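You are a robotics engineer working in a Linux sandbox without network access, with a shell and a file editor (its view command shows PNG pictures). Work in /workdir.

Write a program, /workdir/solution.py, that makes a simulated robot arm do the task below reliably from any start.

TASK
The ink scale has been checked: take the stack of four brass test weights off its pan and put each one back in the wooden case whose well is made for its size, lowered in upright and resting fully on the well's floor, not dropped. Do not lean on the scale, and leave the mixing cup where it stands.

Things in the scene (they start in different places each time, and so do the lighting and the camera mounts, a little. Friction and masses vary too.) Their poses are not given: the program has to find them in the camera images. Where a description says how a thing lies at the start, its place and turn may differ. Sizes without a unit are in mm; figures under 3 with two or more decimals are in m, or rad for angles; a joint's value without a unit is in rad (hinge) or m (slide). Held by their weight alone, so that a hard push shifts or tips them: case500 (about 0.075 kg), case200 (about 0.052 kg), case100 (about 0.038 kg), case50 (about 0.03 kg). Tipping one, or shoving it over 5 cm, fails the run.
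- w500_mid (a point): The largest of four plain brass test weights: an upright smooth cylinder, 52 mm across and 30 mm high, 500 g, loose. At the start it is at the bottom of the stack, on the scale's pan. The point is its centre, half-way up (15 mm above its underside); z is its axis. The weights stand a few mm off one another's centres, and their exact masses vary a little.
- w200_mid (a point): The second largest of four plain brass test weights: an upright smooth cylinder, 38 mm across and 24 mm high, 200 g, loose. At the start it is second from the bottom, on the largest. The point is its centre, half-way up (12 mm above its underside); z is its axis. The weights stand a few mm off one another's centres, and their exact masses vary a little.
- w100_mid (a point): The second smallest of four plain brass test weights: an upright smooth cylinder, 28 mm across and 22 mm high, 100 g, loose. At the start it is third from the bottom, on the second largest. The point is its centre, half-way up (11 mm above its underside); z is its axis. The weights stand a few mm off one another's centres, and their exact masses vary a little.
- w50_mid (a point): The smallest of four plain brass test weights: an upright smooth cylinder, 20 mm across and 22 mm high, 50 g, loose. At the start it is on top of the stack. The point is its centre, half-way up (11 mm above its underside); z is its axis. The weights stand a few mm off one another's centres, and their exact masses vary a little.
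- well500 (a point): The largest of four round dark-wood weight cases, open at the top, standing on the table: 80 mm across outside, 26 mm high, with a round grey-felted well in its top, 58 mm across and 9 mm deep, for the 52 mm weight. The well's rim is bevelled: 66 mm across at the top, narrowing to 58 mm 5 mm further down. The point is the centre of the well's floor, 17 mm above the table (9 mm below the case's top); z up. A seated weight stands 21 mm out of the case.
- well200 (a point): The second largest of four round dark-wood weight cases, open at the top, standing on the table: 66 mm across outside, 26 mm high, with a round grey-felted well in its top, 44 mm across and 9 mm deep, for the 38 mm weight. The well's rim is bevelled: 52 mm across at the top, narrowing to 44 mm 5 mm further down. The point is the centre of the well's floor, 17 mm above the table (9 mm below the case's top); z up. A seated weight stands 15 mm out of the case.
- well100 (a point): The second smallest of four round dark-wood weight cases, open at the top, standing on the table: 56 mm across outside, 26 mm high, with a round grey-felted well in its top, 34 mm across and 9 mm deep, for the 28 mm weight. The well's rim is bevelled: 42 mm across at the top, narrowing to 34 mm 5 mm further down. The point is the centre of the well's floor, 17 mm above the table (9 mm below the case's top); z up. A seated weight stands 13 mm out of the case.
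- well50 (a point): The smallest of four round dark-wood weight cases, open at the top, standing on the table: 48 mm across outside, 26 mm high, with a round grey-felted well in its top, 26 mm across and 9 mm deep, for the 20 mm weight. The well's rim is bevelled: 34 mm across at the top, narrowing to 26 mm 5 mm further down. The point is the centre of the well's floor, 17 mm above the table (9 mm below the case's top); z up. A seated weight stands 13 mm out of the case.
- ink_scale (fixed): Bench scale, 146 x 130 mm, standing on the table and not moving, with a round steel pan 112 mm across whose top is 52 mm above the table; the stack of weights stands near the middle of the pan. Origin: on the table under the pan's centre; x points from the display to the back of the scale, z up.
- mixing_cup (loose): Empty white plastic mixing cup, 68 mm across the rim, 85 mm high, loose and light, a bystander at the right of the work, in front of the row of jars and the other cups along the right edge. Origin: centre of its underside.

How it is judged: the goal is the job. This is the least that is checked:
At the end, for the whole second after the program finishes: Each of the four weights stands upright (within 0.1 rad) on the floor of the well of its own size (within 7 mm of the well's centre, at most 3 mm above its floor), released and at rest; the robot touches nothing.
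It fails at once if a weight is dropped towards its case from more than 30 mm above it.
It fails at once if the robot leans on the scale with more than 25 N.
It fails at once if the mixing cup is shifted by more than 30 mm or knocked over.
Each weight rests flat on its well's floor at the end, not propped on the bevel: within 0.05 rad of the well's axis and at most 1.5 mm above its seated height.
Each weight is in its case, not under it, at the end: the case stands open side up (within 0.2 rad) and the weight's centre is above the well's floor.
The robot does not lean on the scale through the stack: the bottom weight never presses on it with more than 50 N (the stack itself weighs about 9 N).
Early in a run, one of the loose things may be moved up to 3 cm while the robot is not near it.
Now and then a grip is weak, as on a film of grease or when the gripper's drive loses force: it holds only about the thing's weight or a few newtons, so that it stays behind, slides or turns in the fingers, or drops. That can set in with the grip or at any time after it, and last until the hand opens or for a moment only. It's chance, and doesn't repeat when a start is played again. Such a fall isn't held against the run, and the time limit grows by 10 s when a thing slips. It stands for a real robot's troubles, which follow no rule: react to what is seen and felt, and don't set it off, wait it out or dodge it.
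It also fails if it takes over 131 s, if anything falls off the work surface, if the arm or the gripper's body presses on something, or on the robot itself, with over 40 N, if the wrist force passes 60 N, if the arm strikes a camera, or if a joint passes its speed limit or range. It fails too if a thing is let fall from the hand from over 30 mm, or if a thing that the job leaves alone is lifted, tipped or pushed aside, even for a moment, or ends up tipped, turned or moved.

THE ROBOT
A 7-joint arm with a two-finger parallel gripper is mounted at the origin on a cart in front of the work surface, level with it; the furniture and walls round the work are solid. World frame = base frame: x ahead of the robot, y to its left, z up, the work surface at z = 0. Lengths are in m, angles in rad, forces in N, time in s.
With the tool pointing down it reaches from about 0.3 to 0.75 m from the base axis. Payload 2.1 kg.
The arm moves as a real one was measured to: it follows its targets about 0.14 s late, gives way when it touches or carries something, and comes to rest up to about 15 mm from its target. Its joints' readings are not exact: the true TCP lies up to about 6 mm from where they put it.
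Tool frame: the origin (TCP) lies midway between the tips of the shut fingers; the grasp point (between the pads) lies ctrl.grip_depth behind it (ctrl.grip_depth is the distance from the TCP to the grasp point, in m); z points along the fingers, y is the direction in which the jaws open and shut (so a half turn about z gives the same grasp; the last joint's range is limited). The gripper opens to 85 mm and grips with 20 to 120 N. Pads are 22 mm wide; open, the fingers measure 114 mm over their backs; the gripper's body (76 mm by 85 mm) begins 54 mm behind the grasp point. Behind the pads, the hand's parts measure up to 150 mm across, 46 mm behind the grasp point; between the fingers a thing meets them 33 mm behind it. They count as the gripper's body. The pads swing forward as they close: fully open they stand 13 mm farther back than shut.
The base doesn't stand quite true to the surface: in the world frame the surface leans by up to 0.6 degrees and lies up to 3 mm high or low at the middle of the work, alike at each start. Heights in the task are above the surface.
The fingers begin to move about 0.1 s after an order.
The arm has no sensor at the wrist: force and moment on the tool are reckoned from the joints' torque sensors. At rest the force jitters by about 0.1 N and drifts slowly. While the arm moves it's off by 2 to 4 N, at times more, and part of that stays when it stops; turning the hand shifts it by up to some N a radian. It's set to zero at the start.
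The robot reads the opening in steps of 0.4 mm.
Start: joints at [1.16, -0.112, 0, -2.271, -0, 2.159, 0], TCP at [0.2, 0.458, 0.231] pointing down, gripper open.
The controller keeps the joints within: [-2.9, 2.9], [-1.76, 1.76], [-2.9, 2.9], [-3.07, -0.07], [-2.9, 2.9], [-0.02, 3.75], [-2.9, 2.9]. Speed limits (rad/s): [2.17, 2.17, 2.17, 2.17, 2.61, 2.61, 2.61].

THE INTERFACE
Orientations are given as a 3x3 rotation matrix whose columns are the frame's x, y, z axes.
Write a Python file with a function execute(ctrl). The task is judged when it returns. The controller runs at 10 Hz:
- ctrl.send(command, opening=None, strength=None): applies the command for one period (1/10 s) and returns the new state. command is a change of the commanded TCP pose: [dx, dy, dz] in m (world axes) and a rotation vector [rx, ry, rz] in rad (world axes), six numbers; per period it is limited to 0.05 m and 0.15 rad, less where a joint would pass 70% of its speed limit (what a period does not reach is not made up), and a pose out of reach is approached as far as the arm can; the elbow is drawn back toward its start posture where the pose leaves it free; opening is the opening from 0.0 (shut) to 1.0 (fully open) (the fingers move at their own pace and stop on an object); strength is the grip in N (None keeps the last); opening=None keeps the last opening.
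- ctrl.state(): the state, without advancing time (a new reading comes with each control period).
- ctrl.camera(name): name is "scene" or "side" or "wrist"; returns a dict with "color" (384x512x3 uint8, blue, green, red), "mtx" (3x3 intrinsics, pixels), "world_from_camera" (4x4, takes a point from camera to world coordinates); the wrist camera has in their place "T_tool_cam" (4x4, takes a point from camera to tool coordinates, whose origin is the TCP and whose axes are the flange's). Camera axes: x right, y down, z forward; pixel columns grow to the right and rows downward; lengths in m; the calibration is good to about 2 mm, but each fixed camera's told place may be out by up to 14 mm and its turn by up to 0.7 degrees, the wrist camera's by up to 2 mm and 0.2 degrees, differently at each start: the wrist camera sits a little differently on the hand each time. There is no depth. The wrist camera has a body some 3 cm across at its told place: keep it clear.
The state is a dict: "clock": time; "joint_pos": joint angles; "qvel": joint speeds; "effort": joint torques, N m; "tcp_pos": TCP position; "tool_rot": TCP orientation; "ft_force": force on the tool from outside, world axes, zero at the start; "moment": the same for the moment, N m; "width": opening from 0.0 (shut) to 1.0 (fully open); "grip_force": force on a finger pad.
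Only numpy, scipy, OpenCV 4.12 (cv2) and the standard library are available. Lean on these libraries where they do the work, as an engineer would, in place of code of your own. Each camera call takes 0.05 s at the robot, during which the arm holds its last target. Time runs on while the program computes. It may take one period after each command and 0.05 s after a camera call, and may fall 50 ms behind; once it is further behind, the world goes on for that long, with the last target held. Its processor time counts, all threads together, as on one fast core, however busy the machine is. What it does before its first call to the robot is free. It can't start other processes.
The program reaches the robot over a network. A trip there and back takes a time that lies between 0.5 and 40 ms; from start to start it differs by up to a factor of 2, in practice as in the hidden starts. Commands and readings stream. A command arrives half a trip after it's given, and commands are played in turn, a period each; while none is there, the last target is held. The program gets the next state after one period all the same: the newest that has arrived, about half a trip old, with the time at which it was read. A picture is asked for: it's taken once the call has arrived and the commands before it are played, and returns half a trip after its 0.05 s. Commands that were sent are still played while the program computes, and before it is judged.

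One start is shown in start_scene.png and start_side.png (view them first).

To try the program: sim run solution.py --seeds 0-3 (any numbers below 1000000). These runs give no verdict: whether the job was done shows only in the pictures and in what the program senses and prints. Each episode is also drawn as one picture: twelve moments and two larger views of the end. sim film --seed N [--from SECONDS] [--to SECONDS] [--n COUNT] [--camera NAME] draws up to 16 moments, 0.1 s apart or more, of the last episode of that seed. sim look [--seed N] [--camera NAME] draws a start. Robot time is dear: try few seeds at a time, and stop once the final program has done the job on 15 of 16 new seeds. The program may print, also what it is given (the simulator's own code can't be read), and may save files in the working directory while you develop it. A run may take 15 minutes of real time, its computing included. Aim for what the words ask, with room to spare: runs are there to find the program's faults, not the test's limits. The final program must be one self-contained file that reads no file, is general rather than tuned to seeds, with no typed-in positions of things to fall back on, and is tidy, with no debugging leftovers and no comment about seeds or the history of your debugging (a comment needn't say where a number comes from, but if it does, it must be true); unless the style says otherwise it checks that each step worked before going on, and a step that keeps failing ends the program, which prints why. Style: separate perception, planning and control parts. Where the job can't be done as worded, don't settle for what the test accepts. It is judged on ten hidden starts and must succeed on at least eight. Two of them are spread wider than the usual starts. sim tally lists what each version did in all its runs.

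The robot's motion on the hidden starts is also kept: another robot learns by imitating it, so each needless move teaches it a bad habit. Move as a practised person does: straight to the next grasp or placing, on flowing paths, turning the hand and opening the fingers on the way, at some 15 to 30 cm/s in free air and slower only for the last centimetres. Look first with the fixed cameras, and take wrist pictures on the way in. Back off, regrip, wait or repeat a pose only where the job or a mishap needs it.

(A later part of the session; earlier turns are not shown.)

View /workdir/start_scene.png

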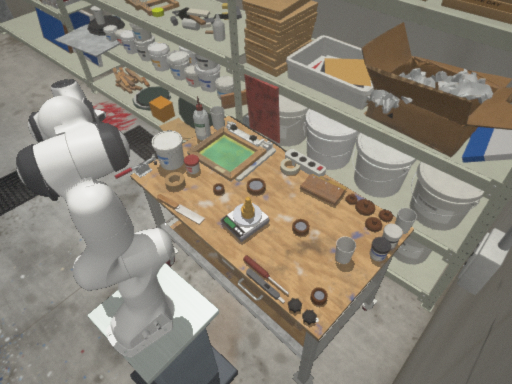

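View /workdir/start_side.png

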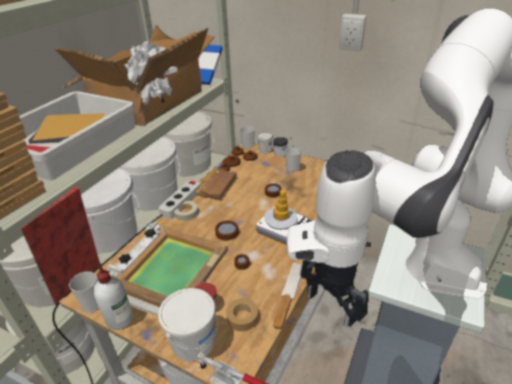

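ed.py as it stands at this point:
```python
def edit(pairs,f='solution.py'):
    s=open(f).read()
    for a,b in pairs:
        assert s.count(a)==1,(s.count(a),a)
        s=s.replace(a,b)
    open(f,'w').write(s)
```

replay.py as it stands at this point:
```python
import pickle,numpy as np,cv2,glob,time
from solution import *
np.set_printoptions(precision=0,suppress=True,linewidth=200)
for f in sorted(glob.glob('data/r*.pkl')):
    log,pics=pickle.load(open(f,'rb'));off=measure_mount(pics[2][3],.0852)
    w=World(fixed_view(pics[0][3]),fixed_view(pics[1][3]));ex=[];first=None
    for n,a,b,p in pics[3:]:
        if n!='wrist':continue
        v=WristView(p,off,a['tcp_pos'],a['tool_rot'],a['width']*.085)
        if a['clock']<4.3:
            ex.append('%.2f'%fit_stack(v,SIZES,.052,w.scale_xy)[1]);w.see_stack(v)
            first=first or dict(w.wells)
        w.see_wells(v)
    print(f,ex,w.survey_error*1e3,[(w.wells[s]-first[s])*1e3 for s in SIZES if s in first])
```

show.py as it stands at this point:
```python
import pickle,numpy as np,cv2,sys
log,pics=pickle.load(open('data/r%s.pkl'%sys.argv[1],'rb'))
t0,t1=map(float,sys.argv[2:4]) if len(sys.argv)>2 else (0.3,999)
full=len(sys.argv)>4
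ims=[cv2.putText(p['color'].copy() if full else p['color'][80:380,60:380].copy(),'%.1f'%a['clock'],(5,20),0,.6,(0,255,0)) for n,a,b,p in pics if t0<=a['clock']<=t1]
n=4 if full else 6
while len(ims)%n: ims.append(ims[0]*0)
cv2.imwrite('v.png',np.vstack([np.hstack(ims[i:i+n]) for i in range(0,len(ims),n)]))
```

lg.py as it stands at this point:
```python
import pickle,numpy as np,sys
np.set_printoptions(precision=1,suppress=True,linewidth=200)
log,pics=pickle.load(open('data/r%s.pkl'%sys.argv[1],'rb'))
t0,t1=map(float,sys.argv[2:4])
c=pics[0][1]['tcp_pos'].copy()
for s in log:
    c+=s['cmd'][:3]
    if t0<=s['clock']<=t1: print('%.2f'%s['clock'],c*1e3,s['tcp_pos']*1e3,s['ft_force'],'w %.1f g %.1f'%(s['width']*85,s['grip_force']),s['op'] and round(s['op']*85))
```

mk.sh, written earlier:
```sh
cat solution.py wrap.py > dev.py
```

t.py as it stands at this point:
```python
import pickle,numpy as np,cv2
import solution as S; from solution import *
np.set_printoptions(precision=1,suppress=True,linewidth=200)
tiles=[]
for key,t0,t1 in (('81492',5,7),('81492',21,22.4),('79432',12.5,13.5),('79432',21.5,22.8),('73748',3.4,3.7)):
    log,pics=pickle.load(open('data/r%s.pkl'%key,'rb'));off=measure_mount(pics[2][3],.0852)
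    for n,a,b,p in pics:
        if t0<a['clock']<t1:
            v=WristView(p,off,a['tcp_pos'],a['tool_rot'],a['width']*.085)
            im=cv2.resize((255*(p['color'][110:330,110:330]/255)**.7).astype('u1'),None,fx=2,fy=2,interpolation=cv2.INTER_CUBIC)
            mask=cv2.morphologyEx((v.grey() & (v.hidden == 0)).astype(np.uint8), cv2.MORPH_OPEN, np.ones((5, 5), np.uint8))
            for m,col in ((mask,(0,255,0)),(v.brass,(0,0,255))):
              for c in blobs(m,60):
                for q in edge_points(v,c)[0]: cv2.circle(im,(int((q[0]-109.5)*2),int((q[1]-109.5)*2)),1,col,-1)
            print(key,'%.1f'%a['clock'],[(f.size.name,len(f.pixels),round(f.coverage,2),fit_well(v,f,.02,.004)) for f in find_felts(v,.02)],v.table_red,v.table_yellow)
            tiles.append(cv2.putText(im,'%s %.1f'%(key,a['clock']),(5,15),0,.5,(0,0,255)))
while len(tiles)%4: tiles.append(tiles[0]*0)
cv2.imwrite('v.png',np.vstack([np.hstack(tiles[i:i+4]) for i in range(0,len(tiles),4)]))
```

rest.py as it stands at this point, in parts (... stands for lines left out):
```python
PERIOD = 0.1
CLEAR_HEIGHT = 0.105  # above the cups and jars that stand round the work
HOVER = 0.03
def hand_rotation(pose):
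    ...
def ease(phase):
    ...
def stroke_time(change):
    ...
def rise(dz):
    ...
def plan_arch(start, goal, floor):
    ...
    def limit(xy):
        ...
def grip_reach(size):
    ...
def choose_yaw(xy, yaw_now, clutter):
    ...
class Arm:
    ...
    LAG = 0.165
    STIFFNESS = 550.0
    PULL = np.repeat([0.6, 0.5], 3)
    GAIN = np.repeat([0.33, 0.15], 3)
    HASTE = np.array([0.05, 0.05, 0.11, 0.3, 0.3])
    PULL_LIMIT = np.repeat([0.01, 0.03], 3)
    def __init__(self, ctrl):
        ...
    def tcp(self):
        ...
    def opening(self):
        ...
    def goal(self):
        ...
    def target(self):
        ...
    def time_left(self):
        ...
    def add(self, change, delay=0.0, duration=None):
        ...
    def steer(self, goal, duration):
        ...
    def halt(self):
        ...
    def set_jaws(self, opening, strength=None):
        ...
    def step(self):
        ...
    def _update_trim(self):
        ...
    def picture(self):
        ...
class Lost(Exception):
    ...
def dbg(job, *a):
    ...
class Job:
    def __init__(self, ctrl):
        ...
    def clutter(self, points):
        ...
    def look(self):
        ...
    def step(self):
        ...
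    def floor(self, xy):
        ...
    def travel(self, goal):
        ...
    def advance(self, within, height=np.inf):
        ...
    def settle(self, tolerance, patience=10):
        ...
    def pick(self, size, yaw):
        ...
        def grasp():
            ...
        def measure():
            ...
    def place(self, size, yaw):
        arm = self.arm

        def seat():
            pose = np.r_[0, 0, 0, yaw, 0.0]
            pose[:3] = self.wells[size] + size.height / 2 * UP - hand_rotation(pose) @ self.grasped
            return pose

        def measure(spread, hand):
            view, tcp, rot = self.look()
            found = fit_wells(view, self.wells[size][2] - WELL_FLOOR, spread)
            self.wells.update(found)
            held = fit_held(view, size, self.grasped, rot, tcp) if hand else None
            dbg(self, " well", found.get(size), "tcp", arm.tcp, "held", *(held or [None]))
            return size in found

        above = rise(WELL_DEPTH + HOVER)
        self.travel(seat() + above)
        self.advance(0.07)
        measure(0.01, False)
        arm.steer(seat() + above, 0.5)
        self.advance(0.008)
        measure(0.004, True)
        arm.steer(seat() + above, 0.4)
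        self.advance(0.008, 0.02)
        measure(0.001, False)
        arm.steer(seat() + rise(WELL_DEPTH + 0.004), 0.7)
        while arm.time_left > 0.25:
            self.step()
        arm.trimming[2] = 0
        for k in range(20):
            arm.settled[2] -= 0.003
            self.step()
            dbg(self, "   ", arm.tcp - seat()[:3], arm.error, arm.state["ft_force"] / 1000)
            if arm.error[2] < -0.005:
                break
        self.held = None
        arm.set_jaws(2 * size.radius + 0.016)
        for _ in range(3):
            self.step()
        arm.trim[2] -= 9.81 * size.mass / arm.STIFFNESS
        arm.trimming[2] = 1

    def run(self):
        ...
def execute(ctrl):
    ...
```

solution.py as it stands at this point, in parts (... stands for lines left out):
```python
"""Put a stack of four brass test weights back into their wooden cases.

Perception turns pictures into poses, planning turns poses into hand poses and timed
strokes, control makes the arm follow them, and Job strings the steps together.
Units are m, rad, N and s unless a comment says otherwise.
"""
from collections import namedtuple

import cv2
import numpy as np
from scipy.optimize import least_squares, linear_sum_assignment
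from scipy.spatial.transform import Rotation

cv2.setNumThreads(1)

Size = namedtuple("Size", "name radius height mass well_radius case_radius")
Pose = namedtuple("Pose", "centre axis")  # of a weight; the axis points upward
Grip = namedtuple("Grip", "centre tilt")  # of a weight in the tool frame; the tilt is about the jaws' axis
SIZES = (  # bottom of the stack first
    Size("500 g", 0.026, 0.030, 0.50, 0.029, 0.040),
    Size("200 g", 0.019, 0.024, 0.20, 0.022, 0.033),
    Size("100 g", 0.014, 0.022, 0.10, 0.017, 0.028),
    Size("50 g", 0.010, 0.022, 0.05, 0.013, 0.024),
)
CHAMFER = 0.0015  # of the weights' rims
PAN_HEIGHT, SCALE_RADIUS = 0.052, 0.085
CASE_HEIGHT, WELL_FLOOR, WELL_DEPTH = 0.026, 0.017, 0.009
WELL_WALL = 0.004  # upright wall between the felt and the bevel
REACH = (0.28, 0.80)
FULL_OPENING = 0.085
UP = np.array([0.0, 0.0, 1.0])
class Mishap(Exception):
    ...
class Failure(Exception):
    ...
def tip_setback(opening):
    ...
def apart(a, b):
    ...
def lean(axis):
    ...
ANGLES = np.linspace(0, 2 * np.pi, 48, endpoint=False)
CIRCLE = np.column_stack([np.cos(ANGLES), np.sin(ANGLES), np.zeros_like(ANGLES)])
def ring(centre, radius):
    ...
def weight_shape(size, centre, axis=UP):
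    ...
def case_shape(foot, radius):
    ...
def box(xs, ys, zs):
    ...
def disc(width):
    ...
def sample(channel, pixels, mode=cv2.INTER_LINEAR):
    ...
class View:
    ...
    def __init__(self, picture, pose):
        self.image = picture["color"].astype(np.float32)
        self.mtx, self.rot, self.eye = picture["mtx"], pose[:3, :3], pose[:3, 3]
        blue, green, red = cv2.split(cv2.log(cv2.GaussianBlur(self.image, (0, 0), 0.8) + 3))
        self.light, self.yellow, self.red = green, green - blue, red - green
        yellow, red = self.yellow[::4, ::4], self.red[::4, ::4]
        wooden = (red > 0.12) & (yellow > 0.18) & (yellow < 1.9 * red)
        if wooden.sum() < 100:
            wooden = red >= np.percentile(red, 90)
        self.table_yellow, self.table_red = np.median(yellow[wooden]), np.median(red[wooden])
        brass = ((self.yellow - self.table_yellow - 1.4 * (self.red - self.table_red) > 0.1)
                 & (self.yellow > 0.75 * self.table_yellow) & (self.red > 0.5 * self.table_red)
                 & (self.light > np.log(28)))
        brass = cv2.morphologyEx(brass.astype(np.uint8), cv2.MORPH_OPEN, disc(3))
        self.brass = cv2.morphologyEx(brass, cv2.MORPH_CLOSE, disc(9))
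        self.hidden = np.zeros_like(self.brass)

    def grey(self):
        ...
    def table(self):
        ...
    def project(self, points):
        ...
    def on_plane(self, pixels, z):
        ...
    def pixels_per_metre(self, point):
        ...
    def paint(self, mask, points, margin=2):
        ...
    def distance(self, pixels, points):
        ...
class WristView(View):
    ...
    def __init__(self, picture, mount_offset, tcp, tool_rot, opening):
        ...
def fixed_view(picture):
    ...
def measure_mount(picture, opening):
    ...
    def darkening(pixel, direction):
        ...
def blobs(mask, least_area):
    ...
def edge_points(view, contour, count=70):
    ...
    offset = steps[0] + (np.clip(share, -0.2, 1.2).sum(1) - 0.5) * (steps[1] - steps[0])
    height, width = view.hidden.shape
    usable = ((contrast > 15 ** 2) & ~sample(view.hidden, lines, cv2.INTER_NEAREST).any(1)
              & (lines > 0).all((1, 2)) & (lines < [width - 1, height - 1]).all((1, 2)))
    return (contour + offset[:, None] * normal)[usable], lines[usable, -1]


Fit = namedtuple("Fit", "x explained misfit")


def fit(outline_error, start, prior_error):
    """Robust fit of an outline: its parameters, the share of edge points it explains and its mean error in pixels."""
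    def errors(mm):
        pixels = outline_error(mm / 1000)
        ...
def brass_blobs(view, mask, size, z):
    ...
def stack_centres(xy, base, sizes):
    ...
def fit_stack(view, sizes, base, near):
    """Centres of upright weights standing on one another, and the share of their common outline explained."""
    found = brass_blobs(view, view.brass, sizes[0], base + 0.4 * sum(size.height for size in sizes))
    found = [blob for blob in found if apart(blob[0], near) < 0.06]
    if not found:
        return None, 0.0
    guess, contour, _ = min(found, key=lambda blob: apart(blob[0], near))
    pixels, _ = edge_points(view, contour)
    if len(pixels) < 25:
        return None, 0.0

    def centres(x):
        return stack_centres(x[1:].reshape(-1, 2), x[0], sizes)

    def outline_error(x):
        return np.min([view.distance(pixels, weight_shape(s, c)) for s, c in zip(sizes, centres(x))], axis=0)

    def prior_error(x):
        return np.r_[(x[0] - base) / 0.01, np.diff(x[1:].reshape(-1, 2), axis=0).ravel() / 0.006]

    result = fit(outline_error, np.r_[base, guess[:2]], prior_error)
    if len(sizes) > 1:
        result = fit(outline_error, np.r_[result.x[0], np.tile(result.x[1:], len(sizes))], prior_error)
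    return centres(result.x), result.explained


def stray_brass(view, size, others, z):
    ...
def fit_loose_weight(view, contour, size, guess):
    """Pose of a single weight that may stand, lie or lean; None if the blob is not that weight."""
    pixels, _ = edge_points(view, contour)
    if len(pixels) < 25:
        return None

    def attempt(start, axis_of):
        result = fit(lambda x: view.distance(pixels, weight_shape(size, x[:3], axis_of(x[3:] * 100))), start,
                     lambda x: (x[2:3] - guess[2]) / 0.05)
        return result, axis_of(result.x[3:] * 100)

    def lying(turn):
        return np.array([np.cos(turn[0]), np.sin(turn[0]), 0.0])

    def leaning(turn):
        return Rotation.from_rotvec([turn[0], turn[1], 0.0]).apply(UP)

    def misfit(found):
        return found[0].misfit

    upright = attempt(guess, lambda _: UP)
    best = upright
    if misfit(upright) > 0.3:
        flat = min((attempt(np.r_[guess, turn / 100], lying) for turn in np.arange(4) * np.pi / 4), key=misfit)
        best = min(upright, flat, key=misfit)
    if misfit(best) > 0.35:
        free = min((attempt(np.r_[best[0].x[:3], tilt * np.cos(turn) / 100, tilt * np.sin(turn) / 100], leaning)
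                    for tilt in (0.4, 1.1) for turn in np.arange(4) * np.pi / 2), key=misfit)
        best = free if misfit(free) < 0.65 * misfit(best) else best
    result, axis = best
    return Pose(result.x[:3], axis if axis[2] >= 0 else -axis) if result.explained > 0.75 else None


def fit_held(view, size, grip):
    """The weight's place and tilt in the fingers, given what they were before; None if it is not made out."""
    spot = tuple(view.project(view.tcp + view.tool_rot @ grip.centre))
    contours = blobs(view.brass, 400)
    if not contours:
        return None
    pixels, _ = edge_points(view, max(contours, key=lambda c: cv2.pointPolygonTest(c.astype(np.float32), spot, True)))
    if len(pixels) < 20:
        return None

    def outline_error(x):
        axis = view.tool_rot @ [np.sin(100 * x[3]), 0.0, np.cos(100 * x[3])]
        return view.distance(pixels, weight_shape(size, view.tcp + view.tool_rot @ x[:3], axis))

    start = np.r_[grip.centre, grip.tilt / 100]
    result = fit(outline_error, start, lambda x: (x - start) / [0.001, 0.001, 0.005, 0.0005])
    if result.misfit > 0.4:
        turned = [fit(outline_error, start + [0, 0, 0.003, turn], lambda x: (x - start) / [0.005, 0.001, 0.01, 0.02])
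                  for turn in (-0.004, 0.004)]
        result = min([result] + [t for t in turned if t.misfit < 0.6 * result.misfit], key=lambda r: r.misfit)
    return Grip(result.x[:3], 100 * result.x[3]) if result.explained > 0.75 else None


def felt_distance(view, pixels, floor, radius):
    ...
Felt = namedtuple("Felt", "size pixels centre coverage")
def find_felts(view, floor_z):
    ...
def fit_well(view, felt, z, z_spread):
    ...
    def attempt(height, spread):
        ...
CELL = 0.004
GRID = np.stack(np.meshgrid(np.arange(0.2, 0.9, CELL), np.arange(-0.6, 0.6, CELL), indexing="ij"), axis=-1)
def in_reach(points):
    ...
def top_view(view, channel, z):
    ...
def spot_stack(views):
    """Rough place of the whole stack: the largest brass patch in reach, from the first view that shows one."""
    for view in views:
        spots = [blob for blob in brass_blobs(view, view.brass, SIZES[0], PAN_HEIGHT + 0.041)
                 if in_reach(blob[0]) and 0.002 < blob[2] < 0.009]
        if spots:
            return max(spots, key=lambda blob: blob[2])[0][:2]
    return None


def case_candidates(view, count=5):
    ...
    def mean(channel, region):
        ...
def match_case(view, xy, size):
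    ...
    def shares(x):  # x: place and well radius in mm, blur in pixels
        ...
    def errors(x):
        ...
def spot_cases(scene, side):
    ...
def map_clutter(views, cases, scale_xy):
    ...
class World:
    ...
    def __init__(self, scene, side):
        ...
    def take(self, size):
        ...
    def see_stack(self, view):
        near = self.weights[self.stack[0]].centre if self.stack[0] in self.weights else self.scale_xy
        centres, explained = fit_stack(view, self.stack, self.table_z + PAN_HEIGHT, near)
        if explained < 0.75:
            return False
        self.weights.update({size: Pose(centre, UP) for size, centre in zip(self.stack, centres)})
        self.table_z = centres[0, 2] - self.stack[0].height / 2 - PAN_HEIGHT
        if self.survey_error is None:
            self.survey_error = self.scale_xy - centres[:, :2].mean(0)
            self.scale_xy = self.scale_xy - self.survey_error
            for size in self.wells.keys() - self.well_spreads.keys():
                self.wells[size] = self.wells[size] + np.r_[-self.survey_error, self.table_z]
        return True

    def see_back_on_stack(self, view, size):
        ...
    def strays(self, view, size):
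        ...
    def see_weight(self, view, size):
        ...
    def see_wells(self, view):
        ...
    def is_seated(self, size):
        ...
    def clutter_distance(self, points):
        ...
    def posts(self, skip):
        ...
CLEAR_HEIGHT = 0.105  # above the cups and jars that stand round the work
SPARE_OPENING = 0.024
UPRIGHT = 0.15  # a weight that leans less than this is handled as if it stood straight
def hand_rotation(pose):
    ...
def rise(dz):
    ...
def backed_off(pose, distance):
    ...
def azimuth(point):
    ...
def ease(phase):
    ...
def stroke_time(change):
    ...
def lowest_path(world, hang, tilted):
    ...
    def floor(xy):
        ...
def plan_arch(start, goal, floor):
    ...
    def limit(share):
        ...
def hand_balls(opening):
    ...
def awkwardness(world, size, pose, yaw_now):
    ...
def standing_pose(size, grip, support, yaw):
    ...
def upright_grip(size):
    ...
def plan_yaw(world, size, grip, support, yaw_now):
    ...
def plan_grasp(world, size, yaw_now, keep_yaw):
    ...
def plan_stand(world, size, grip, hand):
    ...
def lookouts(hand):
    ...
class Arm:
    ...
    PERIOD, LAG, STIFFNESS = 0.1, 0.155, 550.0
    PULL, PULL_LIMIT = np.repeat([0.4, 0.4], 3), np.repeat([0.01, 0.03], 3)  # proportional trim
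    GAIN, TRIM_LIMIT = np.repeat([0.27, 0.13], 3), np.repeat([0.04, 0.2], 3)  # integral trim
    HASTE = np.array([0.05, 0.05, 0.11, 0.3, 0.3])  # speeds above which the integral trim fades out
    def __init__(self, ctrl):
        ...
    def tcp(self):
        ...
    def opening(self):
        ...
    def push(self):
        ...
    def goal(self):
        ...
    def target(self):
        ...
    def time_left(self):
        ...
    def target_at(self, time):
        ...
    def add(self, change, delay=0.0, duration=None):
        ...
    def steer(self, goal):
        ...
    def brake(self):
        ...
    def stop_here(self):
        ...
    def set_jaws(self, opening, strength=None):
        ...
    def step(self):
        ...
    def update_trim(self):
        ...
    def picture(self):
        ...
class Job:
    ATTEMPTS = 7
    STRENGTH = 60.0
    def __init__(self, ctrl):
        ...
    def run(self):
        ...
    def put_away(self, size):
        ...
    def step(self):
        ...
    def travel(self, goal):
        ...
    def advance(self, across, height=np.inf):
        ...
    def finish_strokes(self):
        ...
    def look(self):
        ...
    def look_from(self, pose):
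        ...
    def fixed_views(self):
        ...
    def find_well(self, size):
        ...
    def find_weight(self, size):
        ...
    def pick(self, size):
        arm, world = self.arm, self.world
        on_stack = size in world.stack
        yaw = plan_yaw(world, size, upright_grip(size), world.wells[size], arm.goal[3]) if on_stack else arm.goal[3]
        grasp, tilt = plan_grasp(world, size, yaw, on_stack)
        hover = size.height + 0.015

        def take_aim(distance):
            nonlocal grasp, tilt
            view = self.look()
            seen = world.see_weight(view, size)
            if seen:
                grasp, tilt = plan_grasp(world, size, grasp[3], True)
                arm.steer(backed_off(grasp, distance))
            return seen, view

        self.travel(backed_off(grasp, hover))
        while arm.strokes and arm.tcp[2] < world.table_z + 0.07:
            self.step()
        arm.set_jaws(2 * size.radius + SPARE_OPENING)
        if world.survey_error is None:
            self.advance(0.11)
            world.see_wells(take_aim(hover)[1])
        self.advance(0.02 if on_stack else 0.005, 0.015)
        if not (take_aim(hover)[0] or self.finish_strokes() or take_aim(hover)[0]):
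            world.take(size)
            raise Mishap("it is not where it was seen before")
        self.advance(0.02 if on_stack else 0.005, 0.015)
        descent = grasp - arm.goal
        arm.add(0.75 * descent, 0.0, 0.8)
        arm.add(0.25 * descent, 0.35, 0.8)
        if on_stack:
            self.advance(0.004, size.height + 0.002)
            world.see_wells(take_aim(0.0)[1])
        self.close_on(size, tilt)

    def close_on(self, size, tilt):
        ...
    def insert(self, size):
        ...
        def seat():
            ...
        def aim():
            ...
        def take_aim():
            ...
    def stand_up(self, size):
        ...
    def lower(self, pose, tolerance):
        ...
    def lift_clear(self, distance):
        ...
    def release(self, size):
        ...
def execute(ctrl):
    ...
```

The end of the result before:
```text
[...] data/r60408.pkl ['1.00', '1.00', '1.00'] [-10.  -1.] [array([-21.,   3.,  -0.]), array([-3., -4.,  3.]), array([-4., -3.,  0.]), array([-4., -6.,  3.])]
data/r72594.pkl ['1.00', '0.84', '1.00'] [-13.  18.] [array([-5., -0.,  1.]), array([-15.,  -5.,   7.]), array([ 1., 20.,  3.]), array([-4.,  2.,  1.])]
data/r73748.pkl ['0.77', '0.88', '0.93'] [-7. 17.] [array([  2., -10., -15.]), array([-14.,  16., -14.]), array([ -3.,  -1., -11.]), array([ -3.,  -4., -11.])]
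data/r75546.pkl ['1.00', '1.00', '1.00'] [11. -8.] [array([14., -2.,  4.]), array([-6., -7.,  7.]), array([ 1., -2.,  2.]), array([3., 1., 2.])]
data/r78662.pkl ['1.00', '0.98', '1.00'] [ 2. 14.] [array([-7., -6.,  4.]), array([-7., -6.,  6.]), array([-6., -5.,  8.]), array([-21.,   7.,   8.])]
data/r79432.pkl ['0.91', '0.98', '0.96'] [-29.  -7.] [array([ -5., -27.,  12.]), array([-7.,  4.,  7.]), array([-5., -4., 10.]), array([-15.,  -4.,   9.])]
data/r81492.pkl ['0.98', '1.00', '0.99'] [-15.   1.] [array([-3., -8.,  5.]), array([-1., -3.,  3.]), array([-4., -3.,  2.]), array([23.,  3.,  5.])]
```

```bash
cd /workdir; cat > t.py <<'E'
import pickle,numpy as np,cv2
from solution import *
o=[];o2=[]
for key,k in (('73748',3),('73748',4),('72594',4),('79432',3)):
    log,pics=pickle.load(open('data/r%s.pkl'%key,'rb'));off=measure_mount(pics[2][3],.0852)
    n,a,b,p=pics[k];v=WristView(p,off,a['tcp_pos'],a['tool_rot'],a['width']*.085)
    ct=max(blobs(v.brass,100),key=len); x,y=(ct.mean(0)-80).astype(int);x=np.clip(x,0,352);y=np.clip(y,0,224)
    im=cv2.resize(p['color'][y:y+160,x:x+160],None,fx=3,fy=3,interpolation=cv2.INTER_CUBIC)
    for q in edge_points(v,ct)[0]: cv2.circle(im,(int((q[0]-x+.5)*3),int((q[1]-y+.5)*3)),1,(0,255,0),-1)
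    o.append(im)
    m=(v.yellow-v.table_yellow-1.4*(v.red-v.table_red))[y:y+160,x:x+160]
    o2.append(cv2.resize(cv2.applyColorMap(np.clip(m*400+80,0,255).astype('u1'),cv2.COLORMAP_TURBO),None,fx=3,fy=3))
cv2.imwrite('v.png',np.vstack([np.hstack(o),np.hstack(o2)]))
E
python3 t.py
```

View /workdir/v.png

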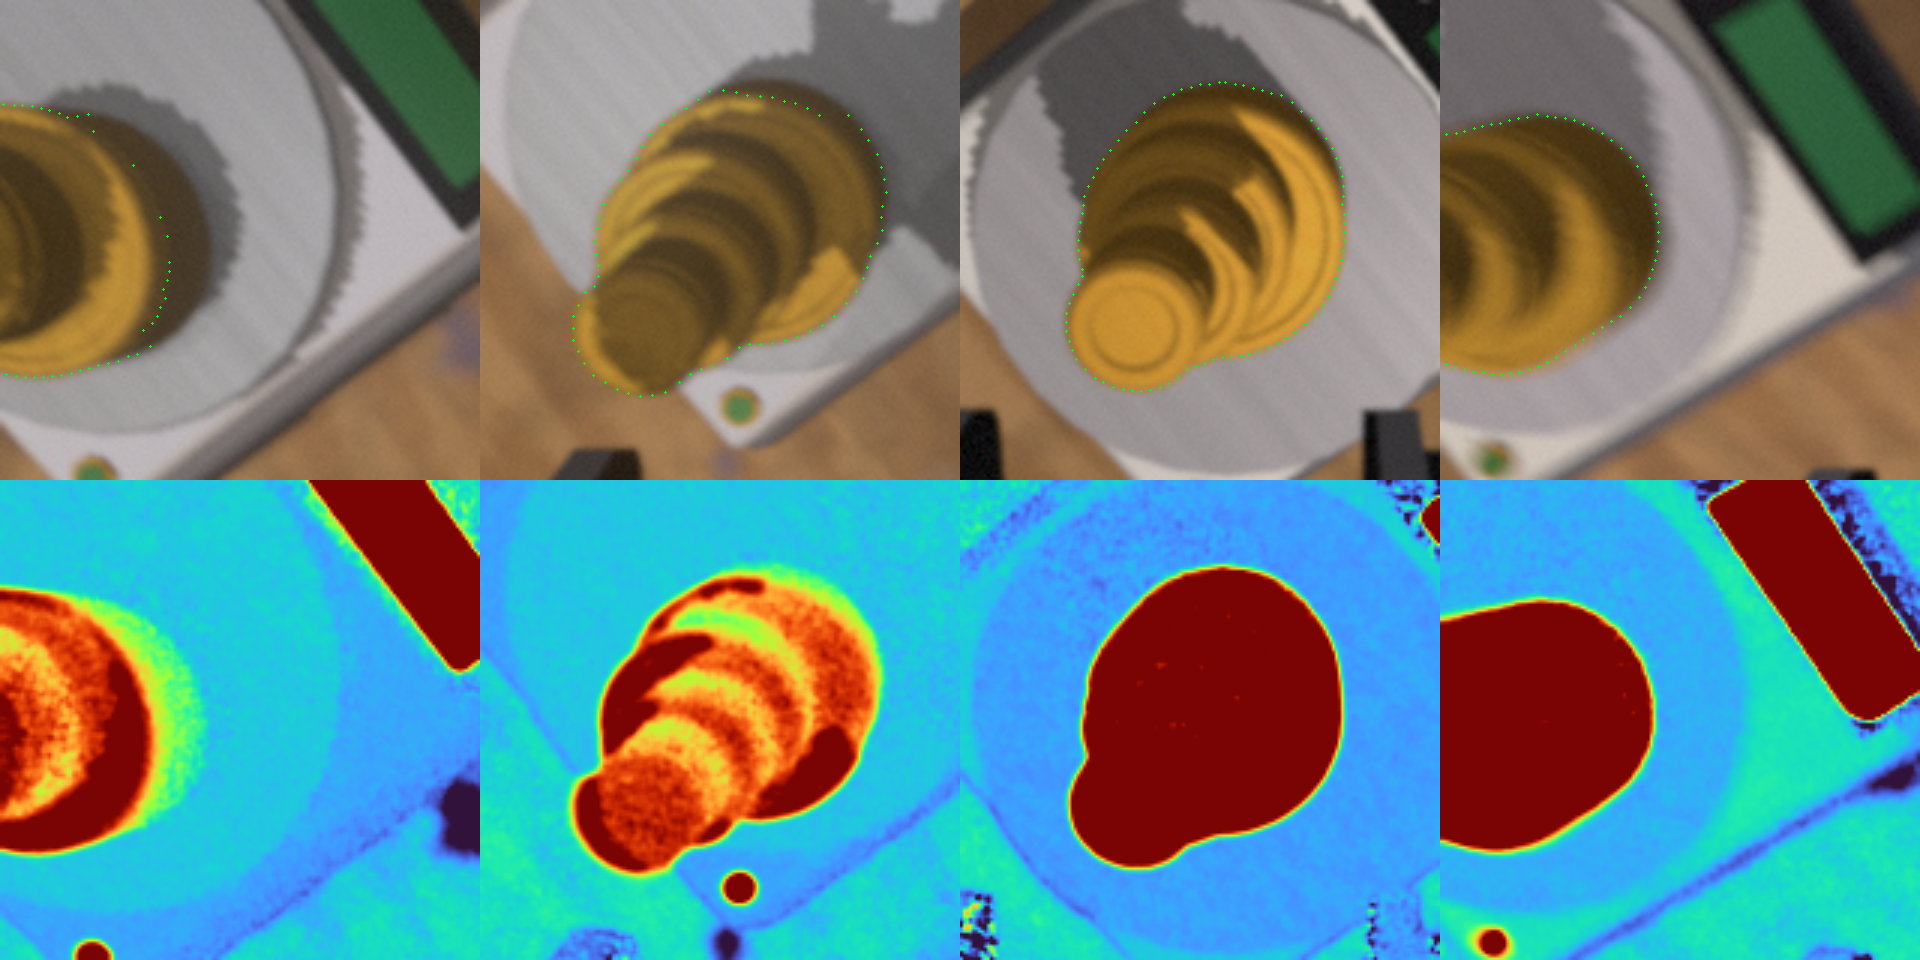

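```bash
cd /workdir; python3 - <<'E'
from ed import edit
edit([
("""        brass = ((self.yellow - self.table_yellow - 1.4 * (self.red - self.table_red) > 0.1)
                 & (self.yellow > 0.75 * self.table_yellow) & (self.red > 0.5 * self.table_red)
                 & (self.light > np.log(28)))
""","""        golden = self.yellow - self.table_yellow - 1.4 * (self.red - self.table_red) > 0.1
        golden &= (self.light > np.log(28)) & (self.red > 0.3 * self.table_red)
        self.brassy = (golden & (self.yellow > 0.4 * self.table_yellow)).astype(np.uint8)  # as seen through haze
        brass = golden & (self.yellow > 0.65 * self.table_yellow) & (self.red > 0.5 * self.table_red)
"""),
('''Fit = namedtuple(''','''def brass_edge(view, contour):
    pixels, outside = edge_points(view, contour)
    return pixels[sample(view.brassy, outside, cv2.INTER_NEAREST) == 0] if len(pixels) else pixels


Fit = namedtuple('''),
("""    pixels, _ = edge_points(view, contour)
    if len(pixels) < 25:
        return None, 0.0""","""    pixels = brass_edge(view, contour)
    if len(pixels) < 25:
        return None, 0.0"""),
("""    pixels, _ = edge_points(view, contour)
    if len(pixels) < 25:
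        return None
""","""    pixels = brass_edge(view, contour)
    if len(pixels) < 25:
        return None
"""),
("pixels, _ = edge_points(view, max(","pixels = brass_edge(view, max("),
("""    if len(sizes) > 1:
        result = fit(outline_error, np.r_[result.x[0], np.tile(result.x[1:], len(sizes))], prior_error)
""","""    if len(sizes) > 1:
        result = fit(outline_error, np.r_[result.x[0], np.tile(result.x[1:], len(sizes))], prior_error)
        if result.explained < 0.95:
            again = fit(outline_error, np.r_[(result.x[0] + base) / 2, result.x[1:]], prior_error)
            result = min(result, again, key=lambda r: r.misfit)
"""),
("PAN_HEIGHT + 0.041","PAN_HEIGHT + 0.037"),
("""            for size in self.wells.keys() - self.well_spreads.keys():
                self.wells[size] = self.wells[size] + np.r_[-self.survey_error, self.table_z]
""","""            self.wells = {size: well - np.r_[self.survey_error, 0.0] * (size not in self.well_spreads)
                          for size, well in self.wells.items()}
        for size in self.wells.keys() - self.well_spreads.keys():
            self.wells[size][2] = self.table_z + WELL_FLOOR
"""),
("""            self.advance(0.11)
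            world.see_wells(take_aim(hover)[1])""","""            self.advance(0.07)
            take_aim(hover)"""),
])
E
python3 replay.py | cut -c1-150; cat > t.py <<'E'
import pickle,numpy as np,cv2,time
import solution as S; from solution import *
np.set_printoptions(precision=1,suppress=True,linewidth=200)
f0=S.fit
def spy(a,b,c):
    t=time.time();r=f0(a,b,c);print('    ',r.x*1e3,round(r.explained,2),round(r.misfit,2),round(time.time()-t,3));return r
S.fit=spy
for key,k in (('73748',4),('73748',5),('72594',4),('45770',4)):
    log,pics=pickle.load(open('data/r%s.pkl'%key,'rb'));off=measure_mount(pics[2][3],.0852)
    n,a,b,p=pics[k];v=WristView(p,off,a['tcp_pos'],a['tool_rot'],a['width']*.085)
    print(key);fit_stack(v,SIZES,.052,a['tcp_pos'])
E
python3 t.py
```

```text
data/r45609.pkl ['1.00'] [ 5. 18.] [array([-19.,  -9.,   4.]), array([4., 2., 1.]), array([2., 1., 2.]), array([-1., -1.,  4.])]
data/r45770.pkl ['1.00', '0.90', '0.99'] [0. 5.] [array([ -5., -17.,   0.]), array([ 3., -2.,  3.]), array([ 0., -4.,  2.]), array([-3., -6.,  3.])]
data/r50499.pkl ['1.00', '1.00', '1.00'] [-2. -9.] [array([-4., -8.,  2.]), array([18., -0.,  1.]), array([-4., -9.,  3.]), array([ -1., -18.,   1.])]
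data/r54663.pkl ['1.00', '1.00'] [-9.  3.] [array([-6., -2.,  4.]), array([ 20., -14.,   2.]), array([3., 7., 2.]), array([0., 0., 0.])]
data/r60408.pkl ['1.00', '1.00', '1.00'] [-8.  1.] [array([-19.,   5.,  -0.]), array([-1., -1.,  3.]), array([-2., -1.,  0.]), array([-2., -3.,  3.])]
data/r72594.pkl ['1.00', '1.00', '1.00'] [-11.  21.] [array([-3.,  2., -0.]), array([-12.,  -2.,   6.]), array([ 3., 22.,  2.]), array([-2.,  4., -0.]
data/r73748.pkl ['0.77', '0.88', '0.93'] [-4. 19.] [array([ 5., -7.,  2.]), array([-11.,  18., -14.]), array([-0.,  2.,  6.]), array([-1., -2.,  6.])]
data/r75546.pkl ['1.00', '1.00', '1.00'] [14. -6.] [array([17.,  1.,  3.]), array([-4., -4.,  6.]), array([4., 1., 1.]), array([5., 4., 2.])]
data/r78662.pkl ['1.00', '0.98', '1.00'] [ 4. 17.] [array([-5., -3.,  0.]), array([-5., -4.,  2.]), array([-4., -3.,  4.]), array([-19.,   9.,   4.])]
data/r79432.pkl ['0.89', '0.98', '0.97'] [-27.  -3.] [array([ -4., -23.,   5.]), array([-6.,  8.,  1.]), array([-4., -1.,  3.]), array([-14.,  -0.,   
data/r81492.pkl ['0.98', '1.00', '0.99'] [-13.   4.] [array([-0., -5.,  4.]), array([ 2., -1.,  1.]), array([-1., -0.,  2.]), array([25.,  6.,  3.])]
73748
     [ 56.9 473.6  20.6] 0.35 1.83 0.012
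     [ 52.2 472.5  21.7 476.   18.5 475.5  20.9 476.3  20.4] 0.88 0.61 0.038
     [ 52.2 472.4  21.7 476.   18.5 475.5  20.9 476.3  20.4] 0.88 0.61 0.017
73748
     [ 60.4 470.9  20.1] 0.31 1.93 0.017
     [ 53.1 471.   22.1 474.9  19.1 474.8  21.4 475.   20.8] 0.93 0.41 0.043
     [ 53.  471.   22.1 474.9  19.1 474.9  21.4 475.1  20.8] 0.93 0.41 0.019
72594
     [ 52.9 482.3  14.4] 0.66 1.27 0.016
     [ 53.6 482.1  14.7 482.8  11.4 486.9  11.1 480.6   8.7] 0.84 0.59 0.058
     [ 53.9 482.   14.7 481.5  10.2 481.6  10.4 482.    8.1] 1.0 0.13 0.096
45770
     [ 48.8 468.6  66. ] 0.43 1.64 0.015
     [ 52.4 468.6  67.6 467.8  64.1 466.8  65.9 464.9  66.2] 0.9 0.45 0.047
     [ 52.4 468.6  67.6 467.8  64.1 466.8  65.9 464.9  66.2] 0.9 0.45 0.02
```

```bash
cd /workdir; python3 - <<'E'
from ed import edit
edit([
("""    def outline_error(x):
        return np.min([view.distance(pixels, weight_shape(s, c)) for s, c in zip(sizes, centres(x))], axis=0)
""","""    @cache
    def distances(size, centre):
        return view.distance(pixels, weight_shape(size, np.array(centre)))

    def outline_error(x):
        return np.min([distances(size, tuple(centre)) for size, centre in zip(sizes, centres(x))], axis=0)
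"""),
("from collections import namedtuple\n","from collections import namedtuple\nfrom functools import cache\n"),
])
E
cat > drop.py <<'E'

# forced drops, development only
_PLANS = eval(open("plans.txt").read())
_step = Job.step
def step(s):
    arm = s.arm
    if "plan" not in J:
        J["plan"] = dict(_PLANS[int(abs(s.ctrl.pics[0][3]["world_from_camera"][0, 3]) * 1e6) % len(_PLANS)]); dbg("PLAN", J["plan"])
    mode = s.held and J["plan"].get(s.held.name)
    if mode:
        d = apart(arm.tcp, s.world.scale_xy); dw = apart(arm.tcp, s.world.wells[s.held])
        if {"early": d > 0.015, "edge": d > 0.045, "mid": d > 0.10 or dw < 0.06, "tilt": d > 0.12 or dw < 0.06, "case": dw < 0.03}[mode]:
            del J["plan"][s.held.name]
            if mode == "tilt":
                arm.brake(); g = arm.goal; arm.add(np.r_[0, 0, 0.07 - g[2], 0, 0.9])
                while arm.strokes: arm.step()
            dbg("FORCED DROP", mode, arm.tcp)
            arm.set_jaws(2 * s.held.radius + 0.008); arm.step(); arm.step(); arm.set_jaws(0.0)
            if mode == "tilt":
                arm.add(np.r_[0, 0, 0.04, 0, -0.9])
                while arm.strokes: arm.step()
    _step(s)
Job.step = step
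E
echo 'cat dev.py drop.py > devdrop.py' >> mk.sh; echo '[{"50 g":"tilt","100 g":"mid","200 g":"edge","500 g":"case"}]' > plans.txt; sh mk.sh; sim run devdrop.py --seeds 13
```

```text
seed 13: ran (36.79 s, 0.92 s of it while the program computed)
  peaks (forces smoothed over 0.04 s; joint_speed as a share of its limit): {'wrist_N': 40.1, 'joint_speed': 0.72}
  printed:
    0.5 mount [-0.2  0.6  0.7] stack [481.7  86. ] 200 g [ 460.9 -164.4] 500 g [ 630.1 -181.1] 50 g [650.   19.5] 100 g [505.7 323.8]
    0.5 PLAN {'50 g': 'tilt', '100 g': 'mid', '200 g': 'edge', '500 g': 'case'}
    4.2 GRASP 50 g ([-1.  -0.   1.2] t 0.00) err [-1.2 -0.2 -0.1] yaw/pitch [0.6 0. ]
    7.0 FORCED DROP tilt [616.   18.1  73.9]
    50 g weight: it slipped out of the fingers
    9.3   weight 50 g True ([583.6   3.9  17.7] ax [0.93 0.37 0.  ]) tcp [611.9  18.9 108.9]
    11.4   weight 50 g True ([583.3   5.3  14.9] ax [0.95 0.32 0.  ]) tcp [548.4  17.7  67.2]
    50 g weight: the hand ran into something
    14.0   weight 50 g True ([584.8   6.9  22.6] ax [0.96 0.29 0.  ]) tcp [550.7  14.5  67.4]
    50 g weight: the hand ran into something
    17.9   weight 50 g True ([571.9   1.5  19. ] ax [0.95 0.3  0.  ]) tcp [513.8  -3.1  70.9]
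    50 g weight: the hand ran into something
    21.6   weight 50 g False ([571.9   1.5  19. ] ax [0.95 0.3  0.  ]) tcp [540.5  12.8  67.2]
    21.8   weight 50 g False ([571.9   1.5  19. ] ax [0.95 0.3  0.  ]) tcp [539.5  12.3  45.3]
    50 g weight: it is not where it was seen before
    23.8   weight 50 g True ([582.2   4.7  18.5] ax [0.94 0.33 0.  ]) tcp [548.1  10.7 114.9]
    25.6   weight 50 g True ([583.4   5.3  15.8] ax [0.96 0.27 0.  ]) tcp [549.9  18.   64.5]
    50 g weight: the fingers did not close on it
    29.9   weight 50 g True ([588.5   2.9  16.8] ax [0.22 0.98 0.  ]) tcp [533.   11.8 115.6]
    32.1   weight 50 g True ([582.3  -6.3  18.1] ax [0.29 0.96 0.  ]) tcp [517.9 -18.5  80.5]
    50 g weight: the fingers did not close on it
    Stopped: the 50 g weight is not in its case after 7 attempts: the fingers did not close on it
    log 64761
seed 13 drawn, picture: /workdir/pics/film_15_13.png
1 run
```

```bash
cd /workdir; sim film --seed 13 --from 9 --to 13.5 --n 8 --camera side; python3 show.py 64761 9 26 full; python3 lg.py 64761 10.8 14.5
```

View /workdir/v.png

```text
picture: /workdir/pics/part_0_13.png
10.87 [660.5  26.3 132. ] [553.4  18.  147.1] [7.1 4.5 1.7] w 44.1 g 0.0 44
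10.97 [658.3  26.  116.2] [551.7  17.9 139.9] [6.4 4.8 2. ] w 44.1 g 0.0 44
11.07 [657.   25.8  97.1] [550.9  17.9 126.2] [6.7 3.8 0.5] w 44.1 g 0.0 44
11.17 [656.8  25.5  77.6] [550.9  18.2 106.8] [6.1 3.4 0.5] w 44.1 g 0.0 44
11.27 [656.8  25.2  61.2] [550.4  18.1  85.3] [ 6.9  4.6 -0.6] w 44.1 g 0.0 44
11.37 [656.8  25.   49.8] [548.4  17.7  67.2] [ 7.   4.5 -0.5] w 44.1 g 0.0 44
11.63 [656.1  24.7  43.2] [548.2  17.6  47.5] [ 6.6  4.3 -0.3] w 44.1 g 0.0 44
11.73 [653.9  23.7  37.8] [550.4  17.5  46.4] [ 5.6  4.7 -0.5] w 44.1 g 0.0 44
11.83 [650.8  22.2  32.6] [552.2  16.4  44.8] [6.5 3.6 0.2] w 44.1 g 0.0 44
11.93 [646.9  20.9  27.1] [551.7  13.8  41.8] [7.7 5.5 0.1] w 44.1 g 0.0 44
12.03 [642.6  20.1  22.1] [549.5  10.5  36.7] [ 8.3  4.7 -0.6] w 44.1 g 0.0 44
12.13 [638.4  19.8  18.1] [549.   10.1  35.7] [8.3 4.8 3.7] w 44.1 g 1.2 44
12.23 [635.   18.4  12.9] [548.4  10.   34.9] [14.5  8.2 12.3] w 44.1 g 6.7 44
12.33 [632.9  17.2   8.5] [548.4   9.8  34.7] [15.7 10.2 15. ] w 44.1 g 8.1 44
12.43 [631.7  16.1   5. ] [548.3   9.7  34.7] [16.1 10.5 15.9] w 44.1 g 8.3 44
12.53 [631.7  15.3  22.3] [548.4   9.7  35.2] [14.7  9.5  9.2] w 44.1 g 5.9 44
12.63 [631.7  14.2  32.1] [548.3   9.4  35.8] [14.9  9.   2.9] w 44.1 g 3.9 44
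12.73 [631.7  13.6  39.1] [548.1   9.1  36.4] [13.   8.1 -0.3] w 44.1 g 2.5 44
12.83 [631.7  13.3  45.5] [547.4   7.5  37.1] [10.2  5.7 -0.5] w 44.1 g 1.5 44
12.93 [631.7  13.7  50.2] [545.2   5.2  39.4] [ 8.4  5.4 -0.5] w 44.1 g 0.8 44
13.03 [631.7  15.1  57.3] [542.1   3.1  43.4] [ 7.4  4.6 -1.2] w 44.1 g 0.1 44
13.13 [631.7  16.8  70.5] [539.5   2.5  49.3] [ 6.4  4.  -3. ] w 44.1 g 0.0 44
13.23 [632.4  18.2  85.4] [538.6   3.5  58.7] [ 7.   3.6 -2.1] w 44.1 g 0.0 44
13.33 [637.5  20.1 100.1] [539.    5.2  72.5] [ 7.2  3.8 -3. ] w 44.1 g 0.0 44
13.43 [645.6  22.4 108.1] [539.3   7.3  89. ] [ 6.8  4.1 -1.2] w 44.1 g 0.0 44
13.53 [653.1  24.5 103. ] [542.3   9.8 103.8] [ 6.3  4.8 -0.6] w 44.1 g 0.0 44
13.63 [656.9  25.6  86.7] [547.2  12.5 111. ] [6.1 4.4 1.7] w 44.1 g 0.0 44
13.73 [657.   25.7  66.9] [552.   14.4 105.4] [6.9 5.4 2.2] w 44.1 g 0.0 44
13.83 [657.   25.7  48.8] [552.4  14.9  89.2] [7.1 4.  0.6] w 44.1 g 0.0 44
13.93 [657.   25.9  37. ] [550.7  14.5  67.4] [6.4 3.7 0. ] w 44.1 g 0.0 44
14.19 [656.8  26.1  34.5] [548.9  14.   37.5] [ 7.2  4.5 -0.5] w 44.1 g 0.0 44
14.29 [656.3  26.3  38.6] [554.2  14.3  36.8] [ 6.7  3.5 -1.1] w 44.1 g 0.0 44
14.39 [655.3  26.1  39.1] [559.7  14.1  34.8] [ 7.2  4.9 -1.1] w 44.1 g 0.0 44
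14.49 [654.   26.   40.7] [563.3  13.   33.8] [ 5.8  5.1 -1.8] w 44.1 g 0.0 44
```

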